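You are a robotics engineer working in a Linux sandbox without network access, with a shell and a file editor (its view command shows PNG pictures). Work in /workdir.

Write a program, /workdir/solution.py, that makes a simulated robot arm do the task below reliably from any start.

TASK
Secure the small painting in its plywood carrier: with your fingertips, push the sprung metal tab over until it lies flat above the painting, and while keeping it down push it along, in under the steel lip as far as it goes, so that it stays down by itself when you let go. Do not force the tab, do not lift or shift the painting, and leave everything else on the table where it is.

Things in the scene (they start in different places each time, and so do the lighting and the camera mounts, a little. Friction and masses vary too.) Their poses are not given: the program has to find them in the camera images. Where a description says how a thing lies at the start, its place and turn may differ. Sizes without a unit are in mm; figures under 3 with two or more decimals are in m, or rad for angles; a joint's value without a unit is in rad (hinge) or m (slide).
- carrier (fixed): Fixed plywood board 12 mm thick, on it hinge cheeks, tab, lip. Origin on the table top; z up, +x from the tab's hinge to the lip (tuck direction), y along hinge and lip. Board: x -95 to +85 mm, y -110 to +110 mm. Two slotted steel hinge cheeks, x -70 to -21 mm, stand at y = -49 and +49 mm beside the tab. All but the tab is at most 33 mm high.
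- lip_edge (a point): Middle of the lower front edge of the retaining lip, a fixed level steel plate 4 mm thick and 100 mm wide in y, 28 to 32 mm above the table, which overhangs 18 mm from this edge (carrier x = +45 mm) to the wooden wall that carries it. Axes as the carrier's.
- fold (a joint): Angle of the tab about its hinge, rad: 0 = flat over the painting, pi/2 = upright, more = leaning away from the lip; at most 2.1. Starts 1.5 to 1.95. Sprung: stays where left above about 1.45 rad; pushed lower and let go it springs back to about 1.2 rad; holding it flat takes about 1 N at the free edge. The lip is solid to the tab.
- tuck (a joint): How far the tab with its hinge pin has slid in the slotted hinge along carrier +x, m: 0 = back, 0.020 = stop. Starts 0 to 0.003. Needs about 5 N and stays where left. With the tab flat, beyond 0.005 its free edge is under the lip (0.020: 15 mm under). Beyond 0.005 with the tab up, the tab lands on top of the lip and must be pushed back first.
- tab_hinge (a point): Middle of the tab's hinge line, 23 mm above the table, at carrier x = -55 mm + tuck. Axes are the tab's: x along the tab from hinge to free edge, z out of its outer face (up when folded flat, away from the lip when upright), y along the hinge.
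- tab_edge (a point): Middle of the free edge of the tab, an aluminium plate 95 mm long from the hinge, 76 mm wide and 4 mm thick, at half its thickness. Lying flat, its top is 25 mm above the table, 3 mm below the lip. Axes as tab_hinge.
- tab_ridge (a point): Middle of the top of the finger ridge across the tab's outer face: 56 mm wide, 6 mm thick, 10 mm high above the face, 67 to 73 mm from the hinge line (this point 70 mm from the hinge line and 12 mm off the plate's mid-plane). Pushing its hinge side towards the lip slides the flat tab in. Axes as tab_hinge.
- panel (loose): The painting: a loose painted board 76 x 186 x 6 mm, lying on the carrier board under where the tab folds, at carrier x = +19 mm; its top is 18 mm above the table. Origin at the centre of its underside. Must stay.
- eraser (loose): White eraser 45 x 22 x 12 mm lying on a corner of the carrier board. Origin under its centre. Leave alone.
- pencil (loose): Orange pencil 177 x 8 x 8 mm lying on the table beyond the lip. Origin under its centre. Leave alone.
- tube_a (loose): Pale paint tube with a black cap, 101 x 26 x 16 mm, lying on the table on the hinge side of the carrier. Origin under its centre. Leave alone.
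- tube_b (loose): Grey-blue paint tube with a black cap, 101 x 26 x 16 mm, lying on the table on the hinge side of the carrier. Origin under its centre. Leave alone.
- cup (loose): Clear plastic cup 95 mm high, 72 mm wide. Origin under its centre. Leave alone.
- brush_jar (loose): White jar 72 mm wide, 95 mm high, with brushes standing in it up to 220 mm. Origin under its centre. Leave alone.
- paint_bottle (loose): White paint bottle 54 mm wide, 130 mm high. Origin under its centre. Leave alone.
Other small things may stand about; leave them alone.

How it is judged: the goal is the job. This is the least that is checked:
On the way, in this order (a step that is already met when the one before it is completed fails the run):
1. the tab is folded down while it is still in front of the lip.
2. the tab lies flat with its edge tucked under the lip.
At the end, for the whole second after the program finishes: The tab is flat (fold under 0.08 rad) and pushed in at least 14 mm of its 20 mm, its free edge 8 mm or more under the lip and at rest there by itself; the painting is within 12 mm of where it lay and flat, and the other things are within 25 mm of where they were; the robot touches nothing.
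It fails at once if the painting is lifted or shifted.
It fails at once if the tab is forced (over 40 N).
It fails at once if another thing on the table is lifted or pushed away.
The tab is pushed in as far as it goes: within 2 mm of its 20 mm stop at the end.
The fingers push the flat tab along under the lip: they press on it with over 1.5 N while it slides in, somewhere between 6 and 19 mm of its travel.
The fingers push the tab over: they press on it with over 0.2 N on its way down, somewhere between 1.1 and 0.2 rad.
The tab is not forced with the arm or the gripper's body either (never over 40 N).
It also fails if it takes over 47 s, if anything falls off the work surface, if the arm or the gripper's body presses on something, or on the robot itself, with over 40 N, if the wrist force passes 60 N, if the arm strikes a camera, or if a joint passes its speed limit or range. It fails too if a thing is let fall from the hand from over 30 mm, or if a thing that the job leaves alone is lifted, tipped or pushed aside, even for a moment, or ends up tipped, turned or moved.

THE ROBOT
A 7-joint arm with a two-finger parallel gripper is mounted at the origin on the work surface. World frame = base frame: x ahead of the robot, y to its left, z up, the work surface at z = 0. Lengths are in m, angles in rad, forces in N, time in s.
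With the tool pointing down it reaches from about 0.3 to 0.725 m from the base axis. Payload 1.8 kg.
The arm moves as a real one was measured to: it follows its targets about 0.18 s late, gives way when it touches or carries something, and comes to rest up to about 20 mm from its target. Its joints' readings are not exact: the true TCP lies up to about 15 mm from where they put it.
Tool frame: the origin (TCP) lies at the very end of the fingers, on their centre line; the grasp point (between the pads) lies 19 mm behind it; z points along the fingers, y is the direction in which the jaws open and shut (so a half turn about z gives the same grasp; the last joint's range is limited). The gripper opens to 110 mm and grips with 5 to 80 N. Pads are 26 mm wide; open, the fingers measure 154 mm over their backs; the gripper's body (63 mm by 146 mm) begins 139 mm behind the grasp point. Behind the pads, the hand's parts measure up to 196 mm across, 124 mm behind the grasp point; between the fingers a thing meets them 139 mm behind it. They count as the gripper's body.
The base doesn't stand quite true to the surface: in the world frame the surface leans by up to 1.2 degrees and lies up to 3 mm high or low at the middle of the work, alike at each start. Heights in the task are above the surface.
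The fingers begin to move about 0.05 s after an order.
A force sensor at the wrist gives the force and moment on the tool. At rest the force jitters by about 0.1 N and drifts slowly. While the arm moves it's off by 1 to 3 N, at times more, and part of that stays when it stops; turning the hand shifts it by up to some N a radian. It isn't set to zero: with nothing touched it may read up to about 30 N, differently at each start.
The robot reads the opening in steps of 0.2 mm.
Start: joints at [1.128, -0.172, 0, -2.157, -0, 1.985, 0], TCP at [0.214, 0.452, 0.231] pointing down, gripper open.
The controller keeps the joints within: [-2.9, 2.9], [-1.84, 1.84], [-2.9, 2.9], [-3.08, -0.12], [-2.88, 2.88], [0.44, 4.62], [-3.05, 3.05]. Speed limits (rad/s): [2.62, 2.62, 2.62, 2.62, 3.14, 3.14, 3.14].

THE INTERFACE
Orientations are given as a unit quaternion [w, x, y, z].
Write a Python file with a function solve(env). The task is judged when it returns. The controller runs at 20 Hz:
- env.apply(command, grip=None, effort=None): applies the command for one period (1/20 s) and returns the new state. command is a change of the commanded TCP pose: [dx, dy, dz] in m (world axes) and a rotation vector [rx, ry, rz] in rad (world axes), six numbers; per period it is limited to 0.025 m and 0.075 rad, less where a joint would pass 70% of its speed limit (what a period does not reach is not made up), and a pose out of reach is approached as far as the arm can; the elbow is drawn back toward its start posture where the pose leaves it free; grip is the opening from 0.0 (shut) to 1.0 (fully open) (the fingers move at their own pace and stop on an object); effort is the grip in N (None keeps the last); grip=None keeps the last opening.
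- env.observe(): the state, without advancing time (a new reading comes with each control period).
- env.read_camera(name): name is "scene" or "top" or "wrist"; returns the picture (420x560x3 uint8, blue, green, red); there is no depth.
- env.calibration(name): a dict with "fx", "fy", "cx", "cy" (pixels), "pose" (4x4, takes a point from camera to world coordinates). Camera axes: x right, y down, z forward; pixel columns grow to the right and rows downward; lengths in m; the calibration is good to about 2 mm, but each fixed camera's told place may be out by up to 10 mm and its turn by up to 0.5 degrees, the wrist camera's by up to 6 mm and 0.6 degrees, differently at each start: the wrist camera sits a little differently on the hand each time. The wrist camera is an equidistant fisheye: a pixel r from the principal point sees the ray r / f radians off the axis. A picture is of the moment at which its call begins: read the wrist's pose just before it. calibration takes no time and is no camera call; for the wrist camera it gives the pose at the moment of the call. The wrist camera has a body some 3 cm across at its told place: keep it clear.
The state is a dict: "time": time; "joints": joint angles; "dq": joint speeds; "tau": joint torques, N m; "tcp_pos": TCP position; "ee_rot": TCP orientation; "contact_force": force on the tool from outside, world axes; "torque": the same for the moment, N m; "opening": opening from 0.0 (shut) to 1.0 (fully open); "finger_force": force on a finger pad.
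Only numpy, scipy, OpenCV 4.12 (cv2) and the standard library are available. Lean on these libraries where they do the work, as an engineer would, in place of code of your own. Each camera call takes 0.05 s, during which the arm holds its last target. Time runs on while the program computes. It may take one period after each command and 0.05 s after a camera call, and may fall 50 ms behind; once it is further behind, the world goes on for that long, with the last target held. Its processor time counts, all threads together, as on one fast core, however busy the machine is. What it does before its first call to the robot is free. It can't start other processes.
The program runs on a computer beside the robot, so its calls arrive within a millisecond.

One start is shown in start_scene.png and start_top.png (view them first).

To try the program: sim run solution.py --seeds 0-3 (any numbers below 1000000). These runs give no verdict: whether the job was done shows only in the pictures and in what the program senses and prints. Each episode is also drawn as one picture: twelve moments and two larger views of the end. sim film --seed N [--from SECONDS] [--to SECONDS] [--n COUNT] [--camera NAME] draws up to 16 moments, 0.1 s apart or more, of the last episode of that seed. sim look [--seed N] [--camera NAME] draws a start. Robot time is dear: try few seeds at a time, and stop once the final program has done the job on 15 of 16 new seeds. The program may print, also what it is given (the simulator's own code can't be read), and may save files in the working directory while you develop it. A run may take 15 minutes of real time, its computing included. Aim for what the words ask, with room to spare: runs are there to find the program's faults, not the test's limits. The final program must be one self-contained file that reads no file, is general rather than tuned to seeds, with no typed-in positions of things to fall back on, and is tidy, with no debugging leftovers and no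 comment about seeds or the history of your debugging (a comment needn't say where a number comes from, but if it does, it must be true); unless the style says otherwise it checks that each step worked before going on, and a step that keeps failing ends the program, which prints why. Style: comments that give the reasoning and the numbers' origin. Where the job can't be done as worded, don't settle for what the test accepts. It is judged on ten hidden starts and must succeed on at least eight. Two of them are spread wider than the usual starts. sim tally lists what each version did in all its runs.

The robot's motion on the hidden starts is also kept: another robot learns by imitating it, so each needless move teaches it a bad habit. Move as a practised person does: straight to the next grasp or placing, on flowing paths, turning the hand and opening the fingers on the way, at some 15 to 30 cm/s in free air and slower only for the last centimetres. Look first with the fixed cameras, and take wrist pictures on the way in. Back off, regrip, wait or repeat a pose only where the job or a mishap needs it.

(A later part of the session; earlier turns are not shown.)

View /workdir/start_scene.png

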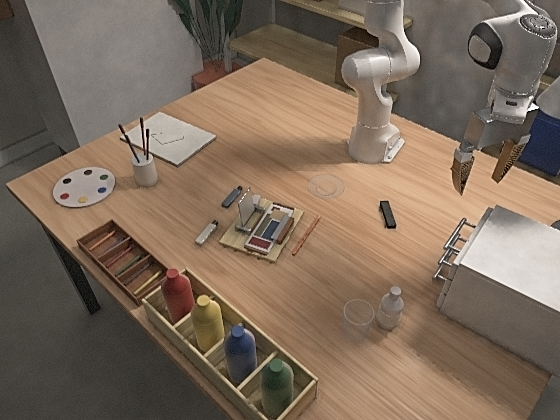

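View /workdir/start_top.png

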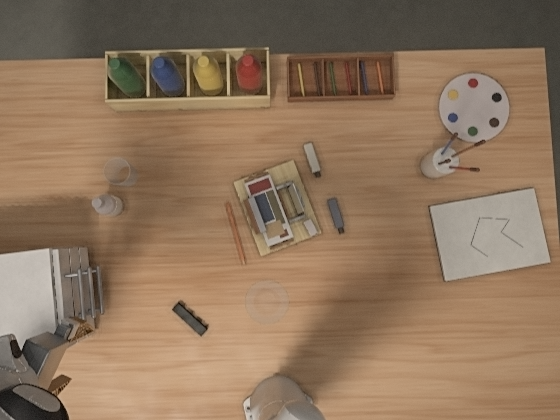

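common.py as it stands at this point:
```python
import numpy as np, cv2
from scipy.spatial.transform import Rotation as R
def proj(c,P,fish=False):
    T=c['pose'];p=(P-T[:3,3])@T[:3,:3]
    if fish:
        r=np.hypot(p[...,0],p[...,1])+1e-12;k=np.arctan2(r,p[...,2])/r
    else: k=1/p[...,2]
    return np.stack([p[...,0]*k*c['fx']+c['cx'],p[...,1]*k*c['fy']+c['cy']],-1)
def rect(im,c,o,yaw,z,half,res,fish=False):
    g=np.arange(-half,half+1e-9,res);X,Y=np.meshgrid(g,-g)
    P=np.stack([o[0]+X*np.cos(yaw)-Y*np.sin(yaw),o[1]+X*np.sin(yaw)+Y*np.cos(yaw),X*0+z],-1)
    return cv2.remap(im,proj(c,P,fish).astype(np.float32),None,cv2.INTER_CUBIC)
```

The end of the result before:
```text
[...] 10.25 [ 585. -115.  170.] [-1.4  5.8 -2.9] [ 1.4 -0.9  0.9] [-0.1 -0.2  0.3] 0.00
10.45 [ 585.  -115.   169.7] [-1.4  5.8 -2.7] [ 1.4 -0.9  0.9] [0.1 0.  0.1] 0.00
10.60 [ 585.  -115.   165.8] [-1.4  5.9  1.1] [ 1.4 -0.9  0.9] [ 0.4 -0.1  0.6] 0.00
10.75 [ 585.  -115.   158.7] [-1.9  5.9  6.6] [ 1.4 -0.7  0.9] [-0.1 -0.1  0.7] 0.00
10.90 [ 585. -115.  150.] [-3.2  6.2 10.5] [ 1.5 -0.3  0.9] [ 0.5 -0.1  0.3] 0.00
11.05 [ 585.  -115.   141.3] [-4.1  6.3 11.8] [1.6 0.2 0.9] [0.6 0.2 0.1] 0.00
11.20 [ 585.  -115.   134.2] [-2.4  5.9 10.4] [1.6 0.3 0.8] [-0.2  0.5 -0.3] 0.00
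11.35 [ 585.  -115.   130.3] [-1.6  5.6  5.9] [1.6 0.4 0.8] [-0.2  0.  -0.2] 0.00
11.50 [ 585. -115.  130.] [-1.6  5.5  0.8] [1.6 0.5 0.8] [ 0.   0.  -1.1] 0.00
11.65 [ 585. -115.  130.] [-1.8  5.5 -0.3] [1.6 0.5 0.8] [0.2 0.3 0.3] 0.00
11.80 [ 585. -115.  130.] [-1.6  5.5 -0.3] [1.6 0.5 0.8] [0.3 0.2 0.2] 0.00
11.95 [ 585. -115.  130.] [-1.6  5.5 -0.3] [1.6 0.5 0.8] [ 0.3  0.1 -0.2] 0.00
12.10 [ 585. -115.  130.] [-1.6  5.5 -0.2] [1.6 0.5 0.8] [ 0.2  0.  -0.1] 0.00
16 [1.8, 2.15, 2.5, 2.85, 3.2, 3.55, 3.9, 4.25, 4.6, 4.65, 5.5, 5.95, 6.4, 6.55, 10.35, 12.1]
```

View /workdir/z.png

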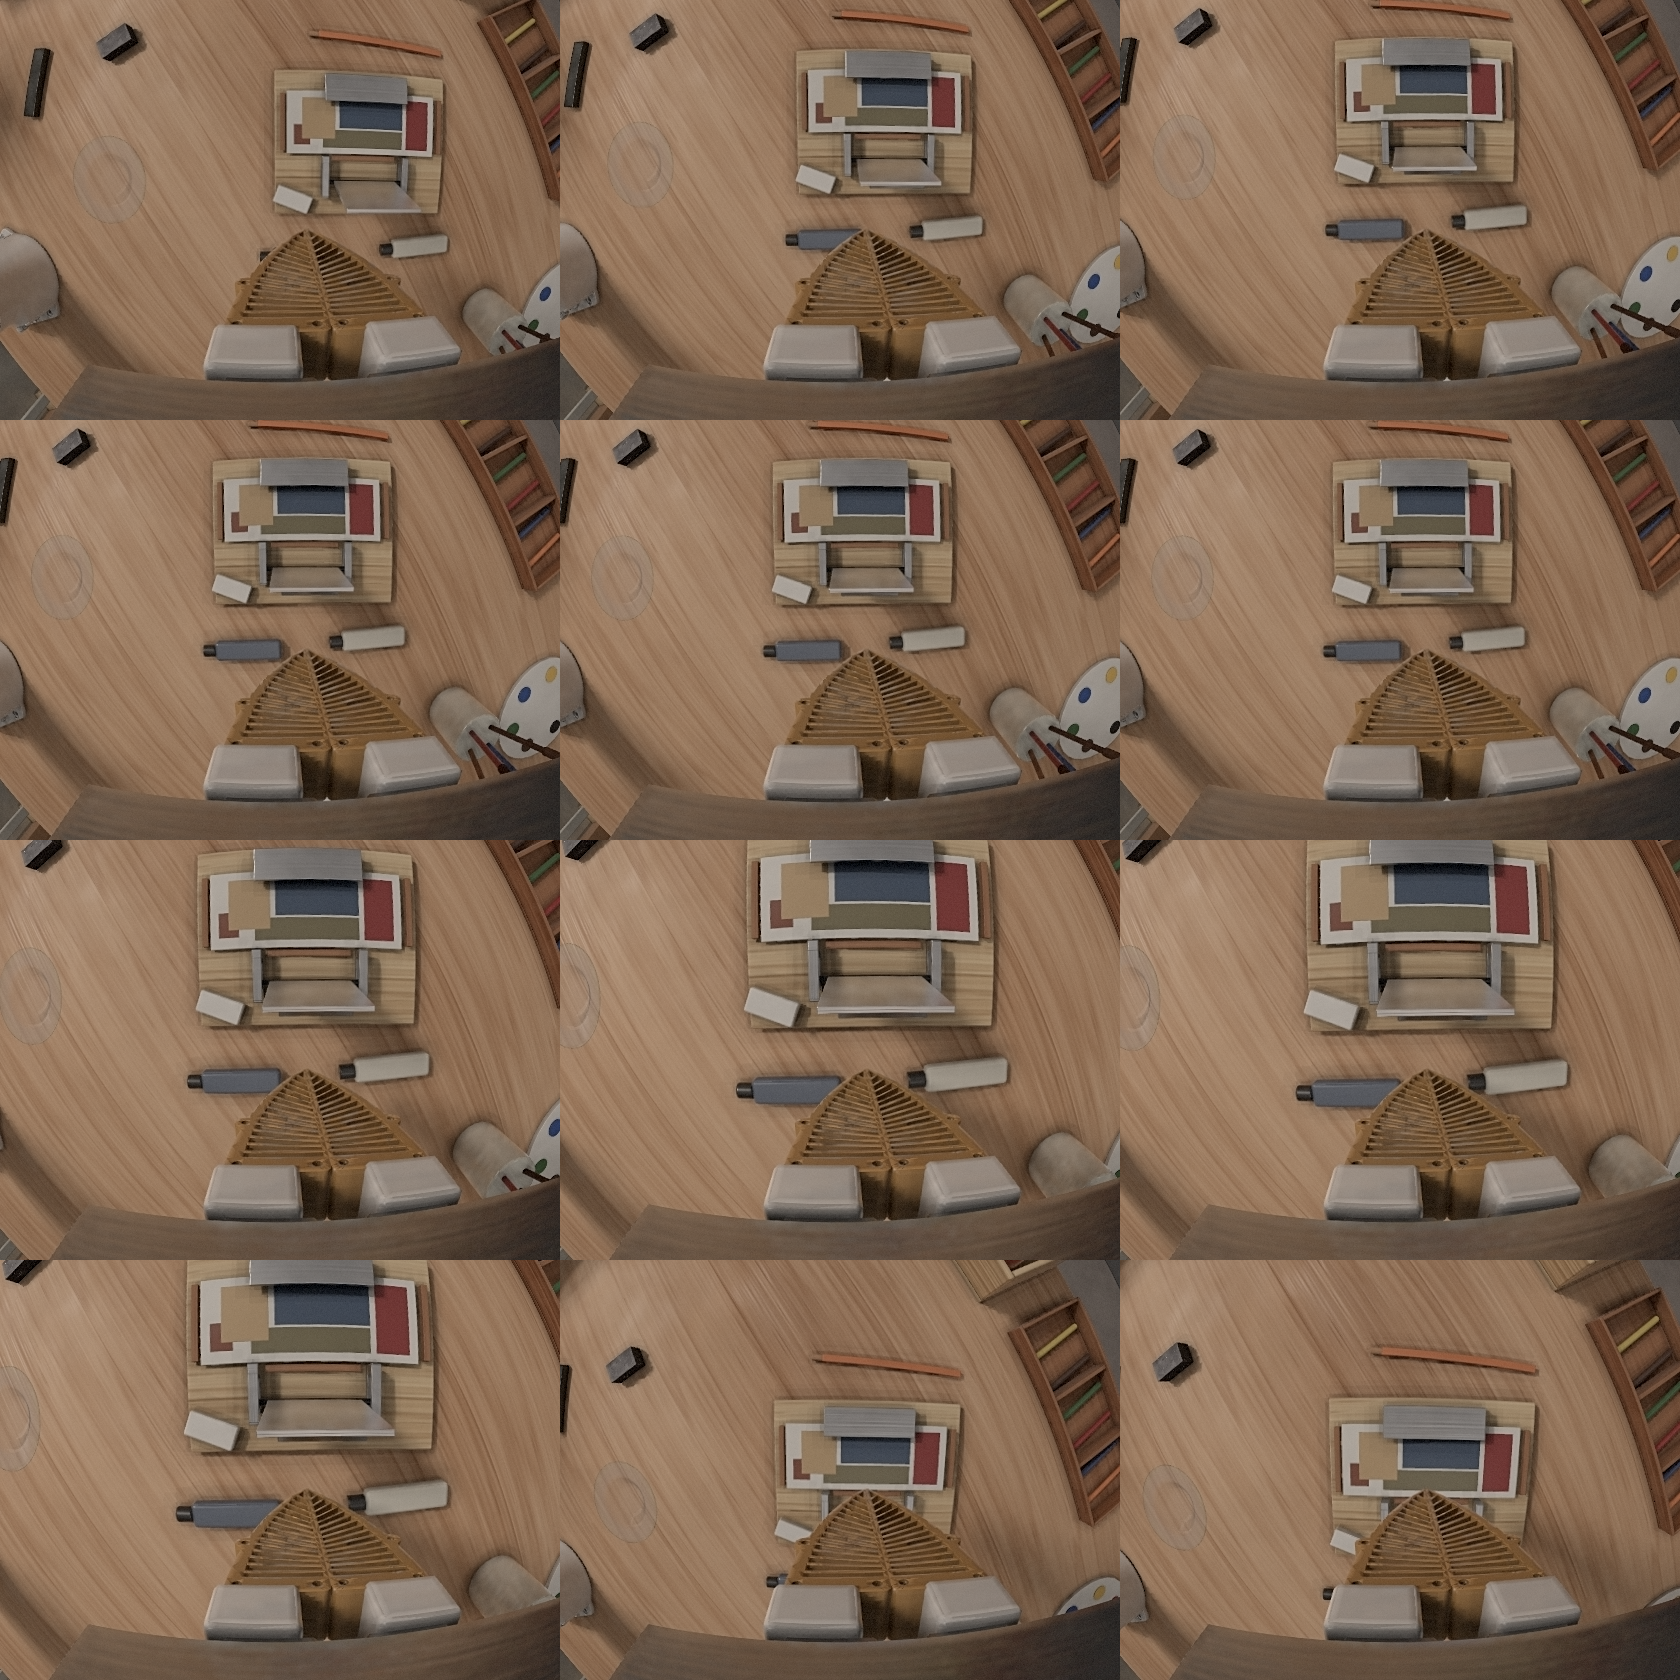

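```bash
cd /workdir; python3 -c "
from common import *
import pickle
log,pics,tp=pickle.load(open('data/p1.pkl','rb'))
im=[rect(pics[i][2],pics[i][1],[.585,-.115],np.radians(58),.018,.15,.0005,True) for i in [2,3,4,8,10,13]]
for a in im:
    for x in (-19,57):cv2.line(a,(300+2*x,0),(300+2*x,600),(0,255,0))
    for y in (-93,93):cv2.line(a,(0,300+2*y),(600,300+2*y),(0,255,0))
cv2.imwrite('z.png',cv2.vconcat([cv2.hconcat(im[i*3:i*3+3]) for i in range(2)]))
cv2.imwrite('z2.png',cv2.hconcat([cv2.resize(pics[13][2][:280,160:460],None,fx=3.5,fy=3.5,interpolation=cv2.INTER_CUBIC),cv2.resize(tp[80:220,160:280],None,fx=7,fy=7,interpolation=cv2.INTER_CUBIC)]))"
```

View /workdir/z.png

View /workdir/z2.png

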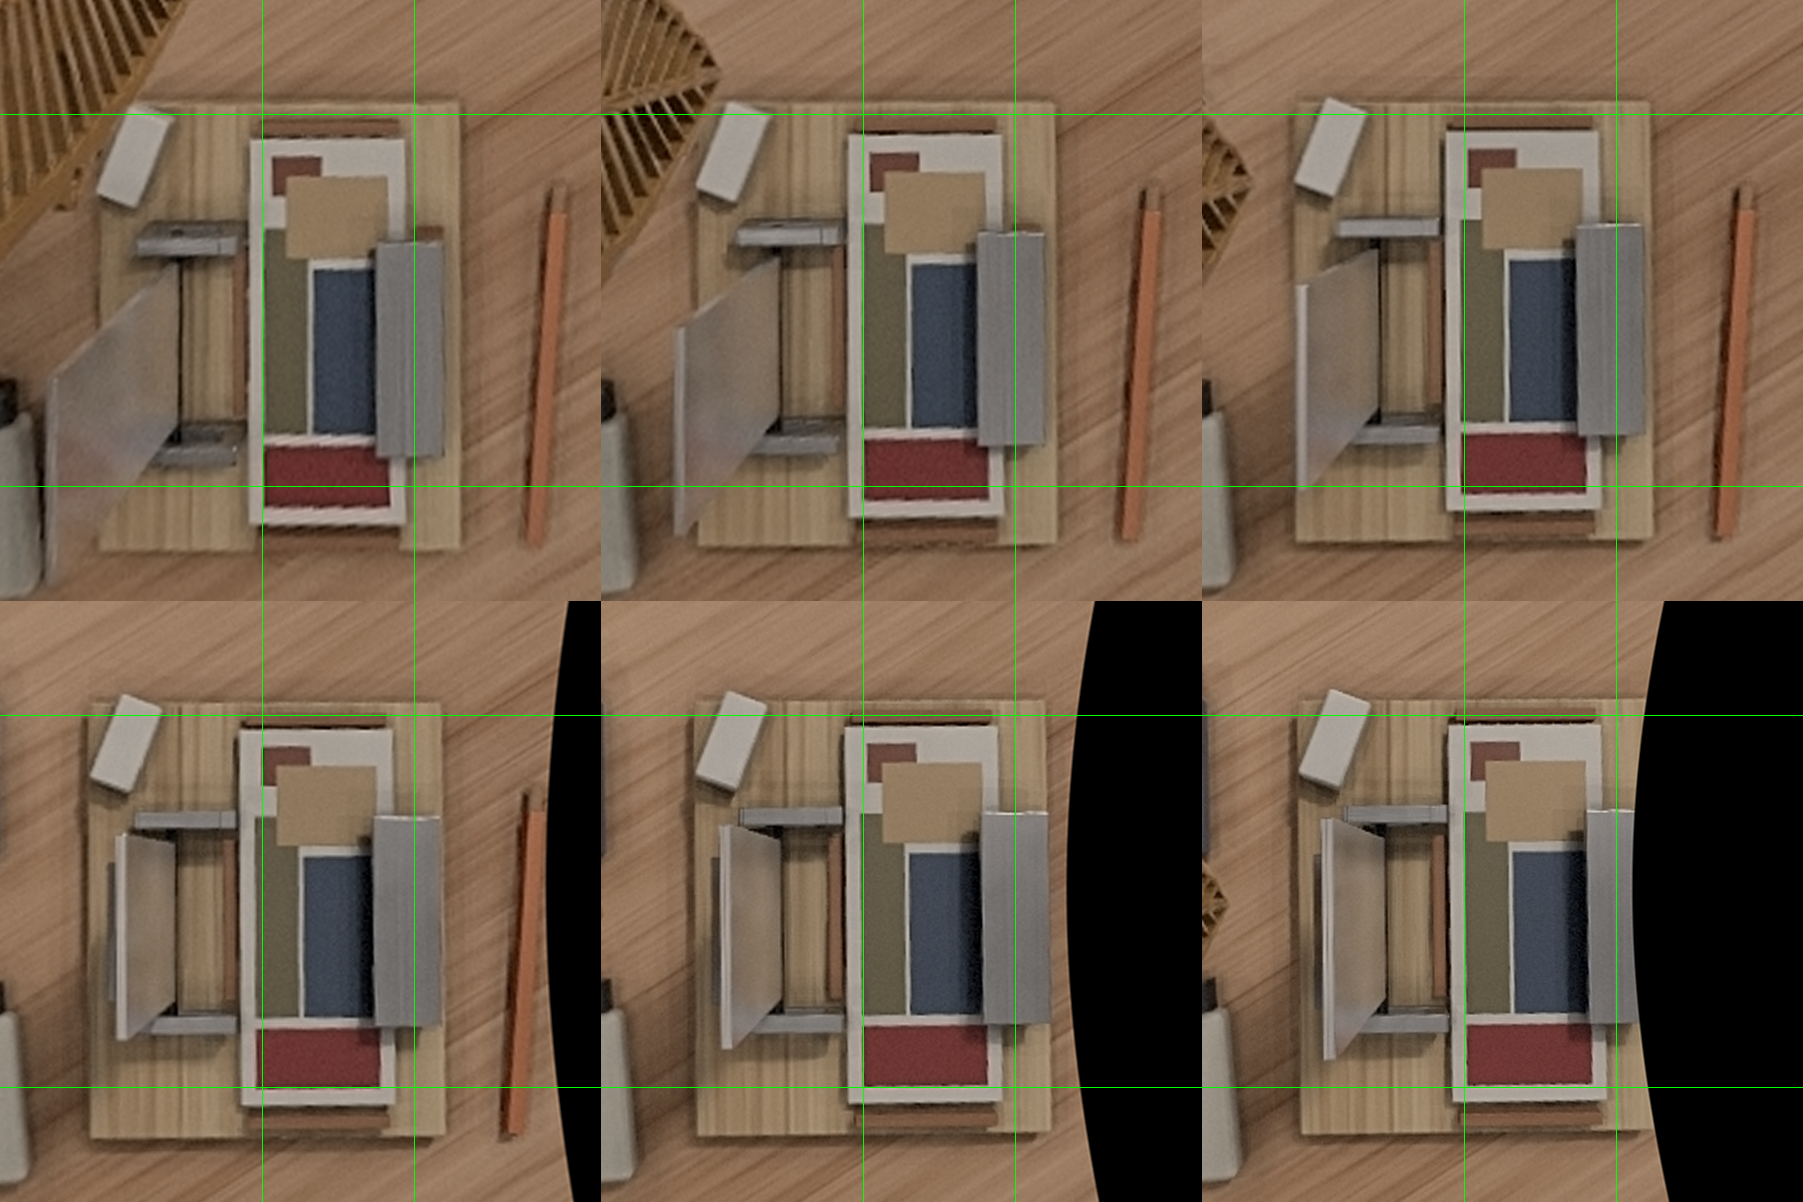

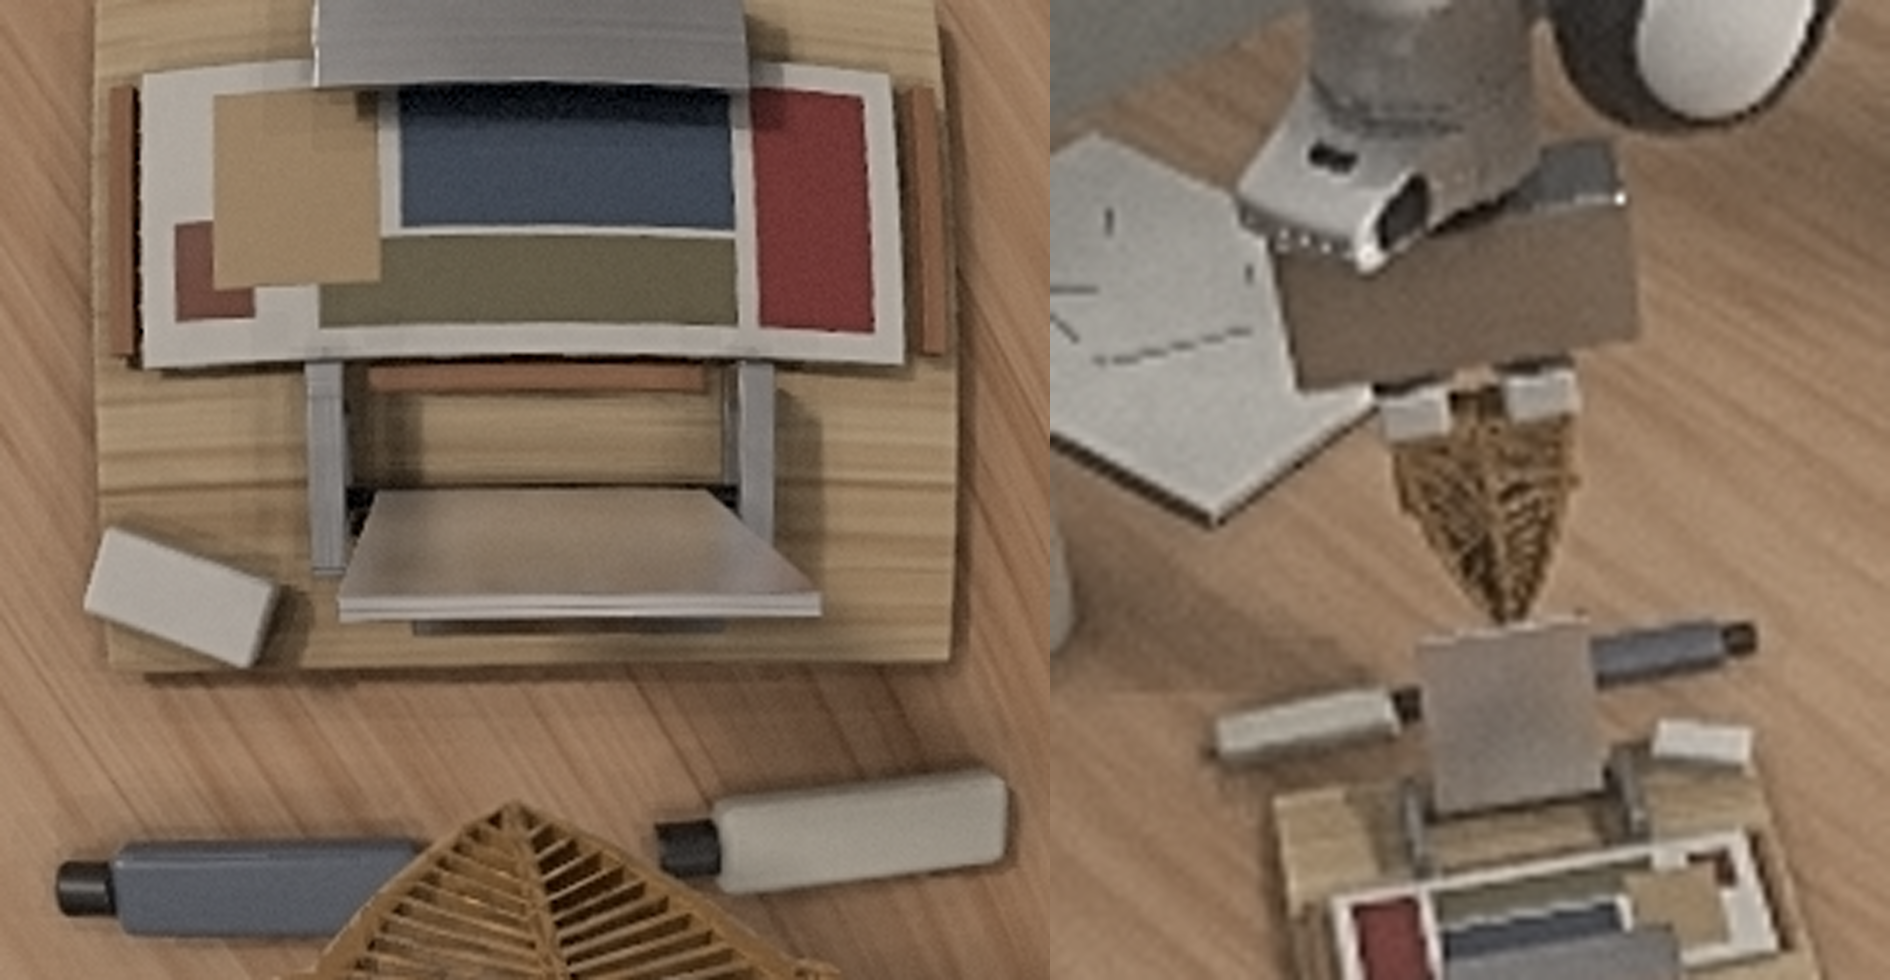

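```bash
cd /workdir; cat > meas.py <<'E'
from common import *
import pickle
log,pics,tp=pickle.load(open('data/p1.pkl','rb'))
a=rect(pics[13][2],pics[13][1],[.585,-.115],np.radians(58),.018,.15,.00025,True)
b=cv2.GaussianBlur(a[...,0].astype(np.float32),(0,0),1.5)
def edge(p,axis):
    x,y=p
    pr=b[y-6:y+7,x-10:x+11].mean(0) if axis==0 else b[y-10:y+11,x-6:x+7].mean(1)
    g=np.abs(np.gradient(pr));i=g.argmax();w=g[max(i-2,0):i+3];return (x if axis==0 else y)-10+(w*np.arange(max(i-2,0),max(i-2,0)+len(w))).sum()/w.sum()
def line(p,q,axis):
    A=[(edge(r,0),r[1]) if axis==0 else (r[0],edge(r,1)) for r in (p,q)];return np.cross([*A[0],1],[*A[1],1])
L=line((494,270),(496,980),0);Rr=line((798,270),(806,980),0);T=line((520,246),(780,246),1);B=line((520,1000),(780,1000),1)
X=lambda l,m:(lambda c:c[:2]/c[2])(np.cross(l,m))
src=np.float32([X(L,T),X(Rr,T),X(Rr,B),X(L,B)]);print(src)
dst=np.float32([[-19,93],[57,93],[57,-93],[-19,-93]]);dst=np.float32(np.c_[(dst[:,0]+100)*5,(120-dst[:,1])*5])
w=cv2.warpPerspective(a,cv2.getPerspectiveTransform(src,dst),(1000,1200))
g=cv2.GaussianBlur(w[...,0].astype(np.float32),(0,0),2)
from scipy.signal import find_peaks
for y in (80,70,60,42,0,-70):
    p=np.gradient(g[(120-y)*5-5:(120-y)*5+5].mean(0));i=find_peaks(abs(p),height=1.5)[0];print('y',y,[(round(k/5-100,1),int(np.sign(p[k]))) for k in i.tolist() if k>390])
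for x in (-5,5,25,40):
    p=np.gradient(g[:,(x+100)*5-5:(x+100)*5+5].mean(1));i=find_peaks(abs(p),height=1.5)[0];print('x',x,[(round(120-k/5,1),int(np.sign(p[k]))) for k in i.tolist()])
for n,(x,y) in dict(white=(35,85),red=(20,-70),blue=(25,0),olive=(0,0),ochre=(25,55),brick=(-4,75),board=(-50,-80),lip=(55,0),batten=(20,-98),cheek=(-40,-50)).items(): print(n,w[(120-y)*5-5:(120-y)*5+5,(x+100)*5-5:(x+100)*5+5].mean((0,1)).round())
E
python3 meas.py
```

```text
[[ 491.79523  247.4292 ]
 [ 796.4631   242.86661]
 [ 808.3537   997.5148 ]
 [ 500.2215  1002.2306 ]]
y 80 [(-19.4, 1), (-8.0, -1), (16.6, 1), (57.0, -1), (76.4, -1)]
y 70 [(-19.2, 1), (-8.2, -1), (-6.8, 1), (-0.8, 1), (49.2, 1), (57.0, -1), (65.4, 1), (75.2, -1)]
y 60 [(-19.0, 1), (-1.0, -1), (49.2, 1), (57.0, -1), (74.2, -1)]
y 42 [(-21.2, -1), (-19.2, 1), (-11.8, -1), (-0.8, 1), (44.0, -1), (47.6, -1), (49.6, 1), (72.8, -1)]
y 0 [(-21.6, -1), (-19.0, 1), (-17.2, -1), (-11.6, -1), (10.0, 1), (12.0, -1), (13.8, 1), (39.0, -1), (44.0, -1), (49.2, 1), (50.6, -1), (71.4, -1)]
y -70 [(-19.2, 1), (-11.6, -1), (50.0, 1), (57.0, -1), (59.8, 1), (73.8, 1), (75.4, -1)]
x -5 [(109.0, -1), (105.4, 1), (104.0, -1), (95.2, -1), (93.2, 1), (84.4, -1), (65.0, 1), (49.6, -1), (-50.0, 1), (-55.2, -1), (-84.6, 1), (-92.8, -1), (-98.6, 1), (-104.4, -1), (-105.8, 1), (-107.6, -1), (-109.6, 1), (-112.8, 1), (-116.4, 1)]
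x 5 [(111.6, -1), (105.4, 1), (103.8, -1), (101.6, -1), (98.6, -1), (97.0, 1), (95.2, -1), (93.2, 1), (84.4, -1), (76.2, -1), (74.8, 1), (73.4, -1), (34.8, -1), (-50.0, 1), (-55.0, -1), (-83.2, -1), (-84.8, 1), (-93.0, -1), (-94.6, 1), (-98.6, 1), (-104.4, -1), (-106.2, 1), (-107.8, -1), (-110.0, 1), (-112.4, 1)]
x 25 [(112.8, -1), (106.8, -1), (105.4, 1), (103.6, -1), (100.8, -1), (96.6, 1), (94.8, -1), (93.0, 1), (74.6, -1), (34.4, 1), (29.6, -1), (27.6, 1), (-48.2, -1), (-49.8, 1), (-55.4, -1), (-83.2, -1), (-84.8, 1), (-93.0, -1), (-95.8, 1), (-98.6, 1), (-104.6, -1), (-107.8, -1), (-113.8, 1)]
x 40 [(110.0, -1), (105.4, 1), (103.6, -1), (101.0, -1), (94.8, -1), (92.6, 1), (74.4, -1), (39.8, -1), (34.6, 1), (29.6, -1), (8.8, -1), (-50.0, 1), (-55.4, -1), (-63.4, 1), (-83.2, -1), (-84.8, 1), (-93.0, -1), (-94.6, 1), (-96.0, 1), (-98.8, 1), (-104.6, -1), (-106.2, 1), (-107.8, -1), (-112.6, 1)]
white [158. 167. 174.]
red [ 54.  57. 113.]
blue [84. 74. 67.]
olive [ 73.  93. 101.]
ochre [ 99. 127. 150.]
brick [ 62.  73. 108.]
board [ 84. 112. 138.]
lip [109. 112. 116.]
batten [48. 66. 95.]
cheek [102. 107. 113.]
```

```bash
cd /workdir; cat > solution.py <<'E'
"""v1"""
import cv2
import numpy as np
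from scipy.interpolate import BSpline
from scipy.spatial.transform import Rotation

MM = 1e-3
DT = 0.05
LAG = 0.18

HINGE = np.array([-55, 0, 23]) * MM
TAB_TOP = 25 * MM
PAINTING_TOP = 18 * MM

WHITE = (158, 167, 174)
ARTWORK = [
    ((-19, 57, -93, 93), WHITE),
    ((-12, 50, -85, -55), (54, 57, 113)),
    ((12, 50, -50, 30), (84, 74, 67)),
    ((-12, 10, -50, 50), (73, 93, 101)),
    ((-8, 16.5, 65, 84.5), (62, 73, 108)),
    ((-1, 49, 34.5, 74.5), (99, 127, 150)),
    ((45, 75, -50, 50), (109, 112, 116)),
]
PLYWOOD = (84, 112, 138)
WINDOW = (-24, 66, -102, 102)


class Failure(Exception):
    pass


class Frame:
    def __init__(self, origin, yaw):
        self.origin = np.array(origin, float)
        self.yaw = yaw
        self.axes = Rotation.from_euler("z", yaw).as_matrix()

    def to_world(self, p):
        return self.origin + np.asarray(p) @ self.axes.T

    def to_local(self, p):
        return (np.asarray(p) - self.origin) @ self.axes


class Picture:
    def __init__(self, env, camera):
        self.fisheye = camera == "wrist"
        self.cal = env.calibration(camera)
        self.image = env.read_camera(camera)
        self.eye = np.asarray(self.cal["pose"])[:3, 3]

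    def pixels(self, points):
        p = (points - self.eye) @ np.asarray(self.cal["pose"])[:3, :3]
        r = np.hypot(p[..., 0], p[..., 1]) + 1e-12
        k = np.arctan2(r, p[..., 2]) / r if self.fisheye else 1 / p[..., 2]
        return p[..., :2] * k[..., None] * (self.cal["fx"], self.cal["fy"]) + (self.cal["cx"], self.cal["cy"])

    def plan_view(self, frame, window, height, step):
        x, y = grid(window, step)
        points = frame.to_world(np.dstack([x * MM, y * MM, np.full_like(x, height)]))
        return cv2.remap(self.image, self.pixels(points).astype(np.float32), None, cv2.INTER_LINEAR)


def grid(window, step):
    x0, x1, y0, y1 = window
    return np.meshgrid(np.arange(x0 + step / 2, x1, step), np.arange(y0 + step / 2, y1, step))


def draw_template(step):
    x, y = grid(WINDOW, 0.5)
    image = np.full(x.shape + (3,), PLYWOOD, np.uint8)
    for (x0, x1, y0, y1), colour in ARTWORK:
        image[(x0 < x) & (x < x1) & (y0 < y) & (y < y1)] = colour
    return cv2.resize(image, None, fx=0.5 / step, fy=0.5 / step, interpolation=cv2.INTER_AREA)


TEMPLATES = {step: draw_template(step) for step in (1.5, 6)}


def search_table(picture):
    step, half = 6, 480
    template = TEMPLATES[step]
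    centre = (0.5, 0, 0)
    table = picture.plan_view(Frame(centre, 0), (-half, half, -half, half), PAINTING_TOP, step / 2)
    table = cv2.resize(table, None, fx=0.5, fy=0.5, interpolation=cv2.INTER_AREA)
    size = len(table)
    best = (-1,)
    for degrees in range(0, 360, 10):
        turn = cv2.getRotationMatrix2D(((size - 1) / 2,) * 2, degrees, 1)
        turned = cv2.warpAffine(table, turn, (size, size), borderMode=cv2.BORDER_REPLICATE)
        _, score, _, corner = cv2.minMaxLoc(cv2.matchTemplate(turned, template, cv2.TM_CCOEFF_NORMED))
        best = max(best, (score, degrees, corner))
    score, degrees, corner = best
    xy = (np.array(corner) * step - half - (WINDOW[0], WINDOW[2])) * MM
    yaw = np.radians(degrees)
    return Frame(Frame(centre, yaw).to_world([*xy, 0]), yaw)


def fit_carrier(picture, guess):
    step, margin = 1.5, 42
    template = TEMPLATES[step]
    window = np.array(WINDOW) + margin * np.array([-1, 1, -1, 1])
    view = picture.plan_view(guess, window, PAINTING_TOP, step)
    corner = cv2.minMaxLoc(cv2.matchTemplate(view, template, cv2.TM_CCOEFF_NORMED))[3]
    x, y = grid(window, step)
    mask = ~((x > 36) & (abs(y) < 60))
    warp = np.float32([[1, 0, corner[0]], [0, 1, corner[1]]])
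    try:
        score, warp = cv2.findTransformECC(
            template[..., 0], view[..., 0], warp, cv2.MOTION_AFFINE,
            (cv2.TERM_CRITERIA_COUNT | cv2.TERM_CRITERIA_EPS, 30, 1e-4), None, 3)
    except cv2.error:
        return None, 0
    middle = np.array([10, 0])
    pixel = warp @ [*((middle - (WINDOW[0], WINDOW[2])) / step - 0.5), 1]
    seen = guess.to_world([*(((pixel + 0.5) * step + window[::2]) * MM), PAINTING_TOP])
    along = warp[:, 1]
    yaw = guess.yaw + np.arctan2(-along[0], along[1])
    if picture.fisheye:
        seen = picture.eye + (seen - picture.eye) / np.linalg.norm(along)
    return Frame(Frame(seen, yaw).to_world([*(-middle * MM), -PAINTING_TOP]), yaw), score
E
cat > tv.py <<'E'
import pickle,time,numpy as np,cv2
import solution as S
cv2.setNumThreads(1)
np.set_printoptions(precision=1,suppress=True)
class E:
    def __init__(s,c,i): s.c,s.i=c,i
    def calibration(s,n): return s.c
    def read_camera(s,n): return s.i
d=pickle.load(open('data/p0_0.pkl','rb'))
ims=[]
for k in range(24):
    p=S.Picture(E(d['top_c'],cv2.imread(f'looks/top_{k}.png')),'top')
    t=time.time();g=S.search_table(p);t1=time.time();f,sc=S.fit_carrier(p,g);t2=time.time()
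    print(k,g.origin*1e3,round(np.degrees(g.yaw)),f.origin*1e3,round(np.degrees(f.yaw),1),round(sc,3),'%.3f %.3f'%(t1-t,t2-t1))
    ims.append(p.plan_view(f,(-130,130,-130,130),.018,1))
    if k==0:f0=f
cv2.imwrite('z.png',cv2.vconcat([cv2.hconcat(ims[i*6:i*6+6]) for i in range(4)]))
log,pics,tp=pickle.load(open('data/p1.pkl','rb'))
for s,c,i in pics:
    t=time.time();f,sc=S.fit_carrier(S.Picture(E(c,i),'wrist'),f0)
    print(s['time'],f0.to_local(s['tcp_pos'])*1e3,f and (f.origin*1e3,round(np.degrees(f.yaw),1)),round(sc,3),'%.3f'%(time.time()-t))
E
python3 tv.py
```

View /workdir/z.png

```text
0 [ 587.3 -112.8    0. ] 60 [ 587.6 -110.     0. ] 58.1 0.913 0.168 0.012
1 [570.3  82.2   0. ] 120 [569.3  80.4   0. ] 120.5 0.918 0.165 0.010
2 [600.9 -65.2   0. ] 60 [599.9 -63.3   0. ] 61.9 0.892 0.129 0.008
3 [566. -36.   0.] 90 [566.6 -38.2   0. ] 93.7 0.885 0.125 0.007
4 [514.8 -22.4   0. ] 60 [515.1 -24.9   0. ] 61.2 0.875 0.128 0.008
5 [534.1  54.9   0. ] 80 [529.5  52.3  -0. ] 76.2 0.909 0.135 0.010
6 [446.1  40.    0. ] 80 [445.5  40.8  -0. ] 80.9 0.883 0.166 0.010
7 [573.4 184.    0. ] 70 [571.5 182.3   0. ] 70.1 0.841 0.165 0.009
8 [547.1 221.5   0. ] 110 [542.9 221.1   0. ] 107.6 0.904 0.157 0.008
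9 [607.7 -50.2   0. ] 110 [609.3 -48.1   0. ] 109.5 0.879 0.140 0.009
10 [ 581.1 -171.5    0. ] 60 [ 579.6 -172.1    0. ] 64.8 0.898 0.131 0.007
11 [468.6 -30.4   0. ] 60 [467.  -29.1   0. ] 59.2 0.895 0.157 0.010
12 [448.8 210.2   0. ] 70 [448.4 210.5  -0. ] 68.1 0.762 0.170 0.011
13 [650.8  95.3   0. ] 80 [649.5  96.7  -0. ] 74.7 0.818 0.162 0.010
14 [525.6  34.9   0. ] 110 [529.5  33.6   0. ] 112.3 0.911 0.142 0.008
15 [549.  -35.2   0. ] 60 [545.4 -35.6   0. ] 58.9 0.851 0.142 0.008
16 [595.6 -10.8   0. ] 80 [593.3 -13.1  -0. ] 80.8 0.902 0.130 0.008
17 [506.6 -31.6   0. ] 80 [506.7 -34.2  -0. ] 79.8 0.903 0.160 0.009
18 [488.2  27.6   0. ] 60 [489.2  25.1   0. ] 60.8 0.911 0.167 0.010
19 [533.4 153.9   0. ] 60 [536.3 152.2   0. ] 60.8 0.833 0.160 0.009
20 [614. -96.   0.] 90 [614.5 -98.1   0. ] 91.2 0.89 0.139 0.008
21 [545.2 126.3   0. ] 60 [547.1 122.8   0. ] 63.7 0.808 0.145 0.009
22 [470.1 -72.3   0. ] 100 [469.4 -74.9   0. ] 100.2 0.874 0.157 0.009
23 [640.4  99.1   0. ] 60 [643.4  99.6   0. ] 63.3 0.832 0.159 0.009
1.8 [103.9 337.9 210.1] (array([ 590.1, -112.6,   18.4]), np.float64(57.5)) 0.914 0.012
2.15 [ 47.5 267.  204.3] (array([ 590.3, -118. ,   16.4]), np.float64(57.7)) 0.934 0.010
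2.5 [ -2.8 198.6 201.4] (array([ 590. , -122.4,   13. ]), np.float64(57.9)) 0.93 0.010
2.85 [-50.4 128.7 196.7] (array([ 589.4, -125.3,    9. ]), np.float64(58.1)) 0.923 0.010
3.2 [-86.3  73.  193.2] (array([ 587.9, -127. ,    5.7]), np.float64(58.2)) 0.907 0.009
3.55 [-113.2   29.9  189.8] (array([ 586.7, -127.9,    3. ]), np.float64(58.3)) 0.893 0.008
3.9 [-126.9    6.4  187.3] (array([ 586.1, -128. ,    1.7]), np.float64(58.4)) 0.878 0.009
4.25 [-126.1    3.6  187. ] (array([ 586.2, -128.1,    1.7]), np.float64(58.4)) 0.876 0.009
4.6 [-125.7    3.5  186.8] (array([ 586.2, -128.1,    1.8]), np.float64(58.3)) 0.877 0.009
4.65 [-125.7    3.5  186.7] (array([ 586.2, -128.1,    1.8]), np.float64(58.3)) 0.878 0.007
5.5 [-133.7    2.4  114.3] (array([ 586.3, -125.2,    1.7]), np.float64(58.6)) 0.862 0.007
5.95 [-137.6    3.4   74. ] (array([ 586.4, -123.6,    2.1]), np.float64(58.7)) 0.851 0.007
6.4 [-135.7    3.2   73. ] (array([ 586.3, -123.6,    2.2]), np.float64(58.7)) 0.848 0.007
6.55 [-135.2    3.3   72.7] (array([ 586.4, -123.6,    2.1]), np.float64(58.7)) 0.847 0.007
10.35 [ -1.4   3.8 167.1] (array([ 588.3, -126.7,    4.8]), np.float64(58.0)) 0.909 0.007
12.1 [ -1.8   3.8 129.8] (array([ 588.4, -125.4,    4.8]), np.float64(58.1)) 0.868 0.007
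```

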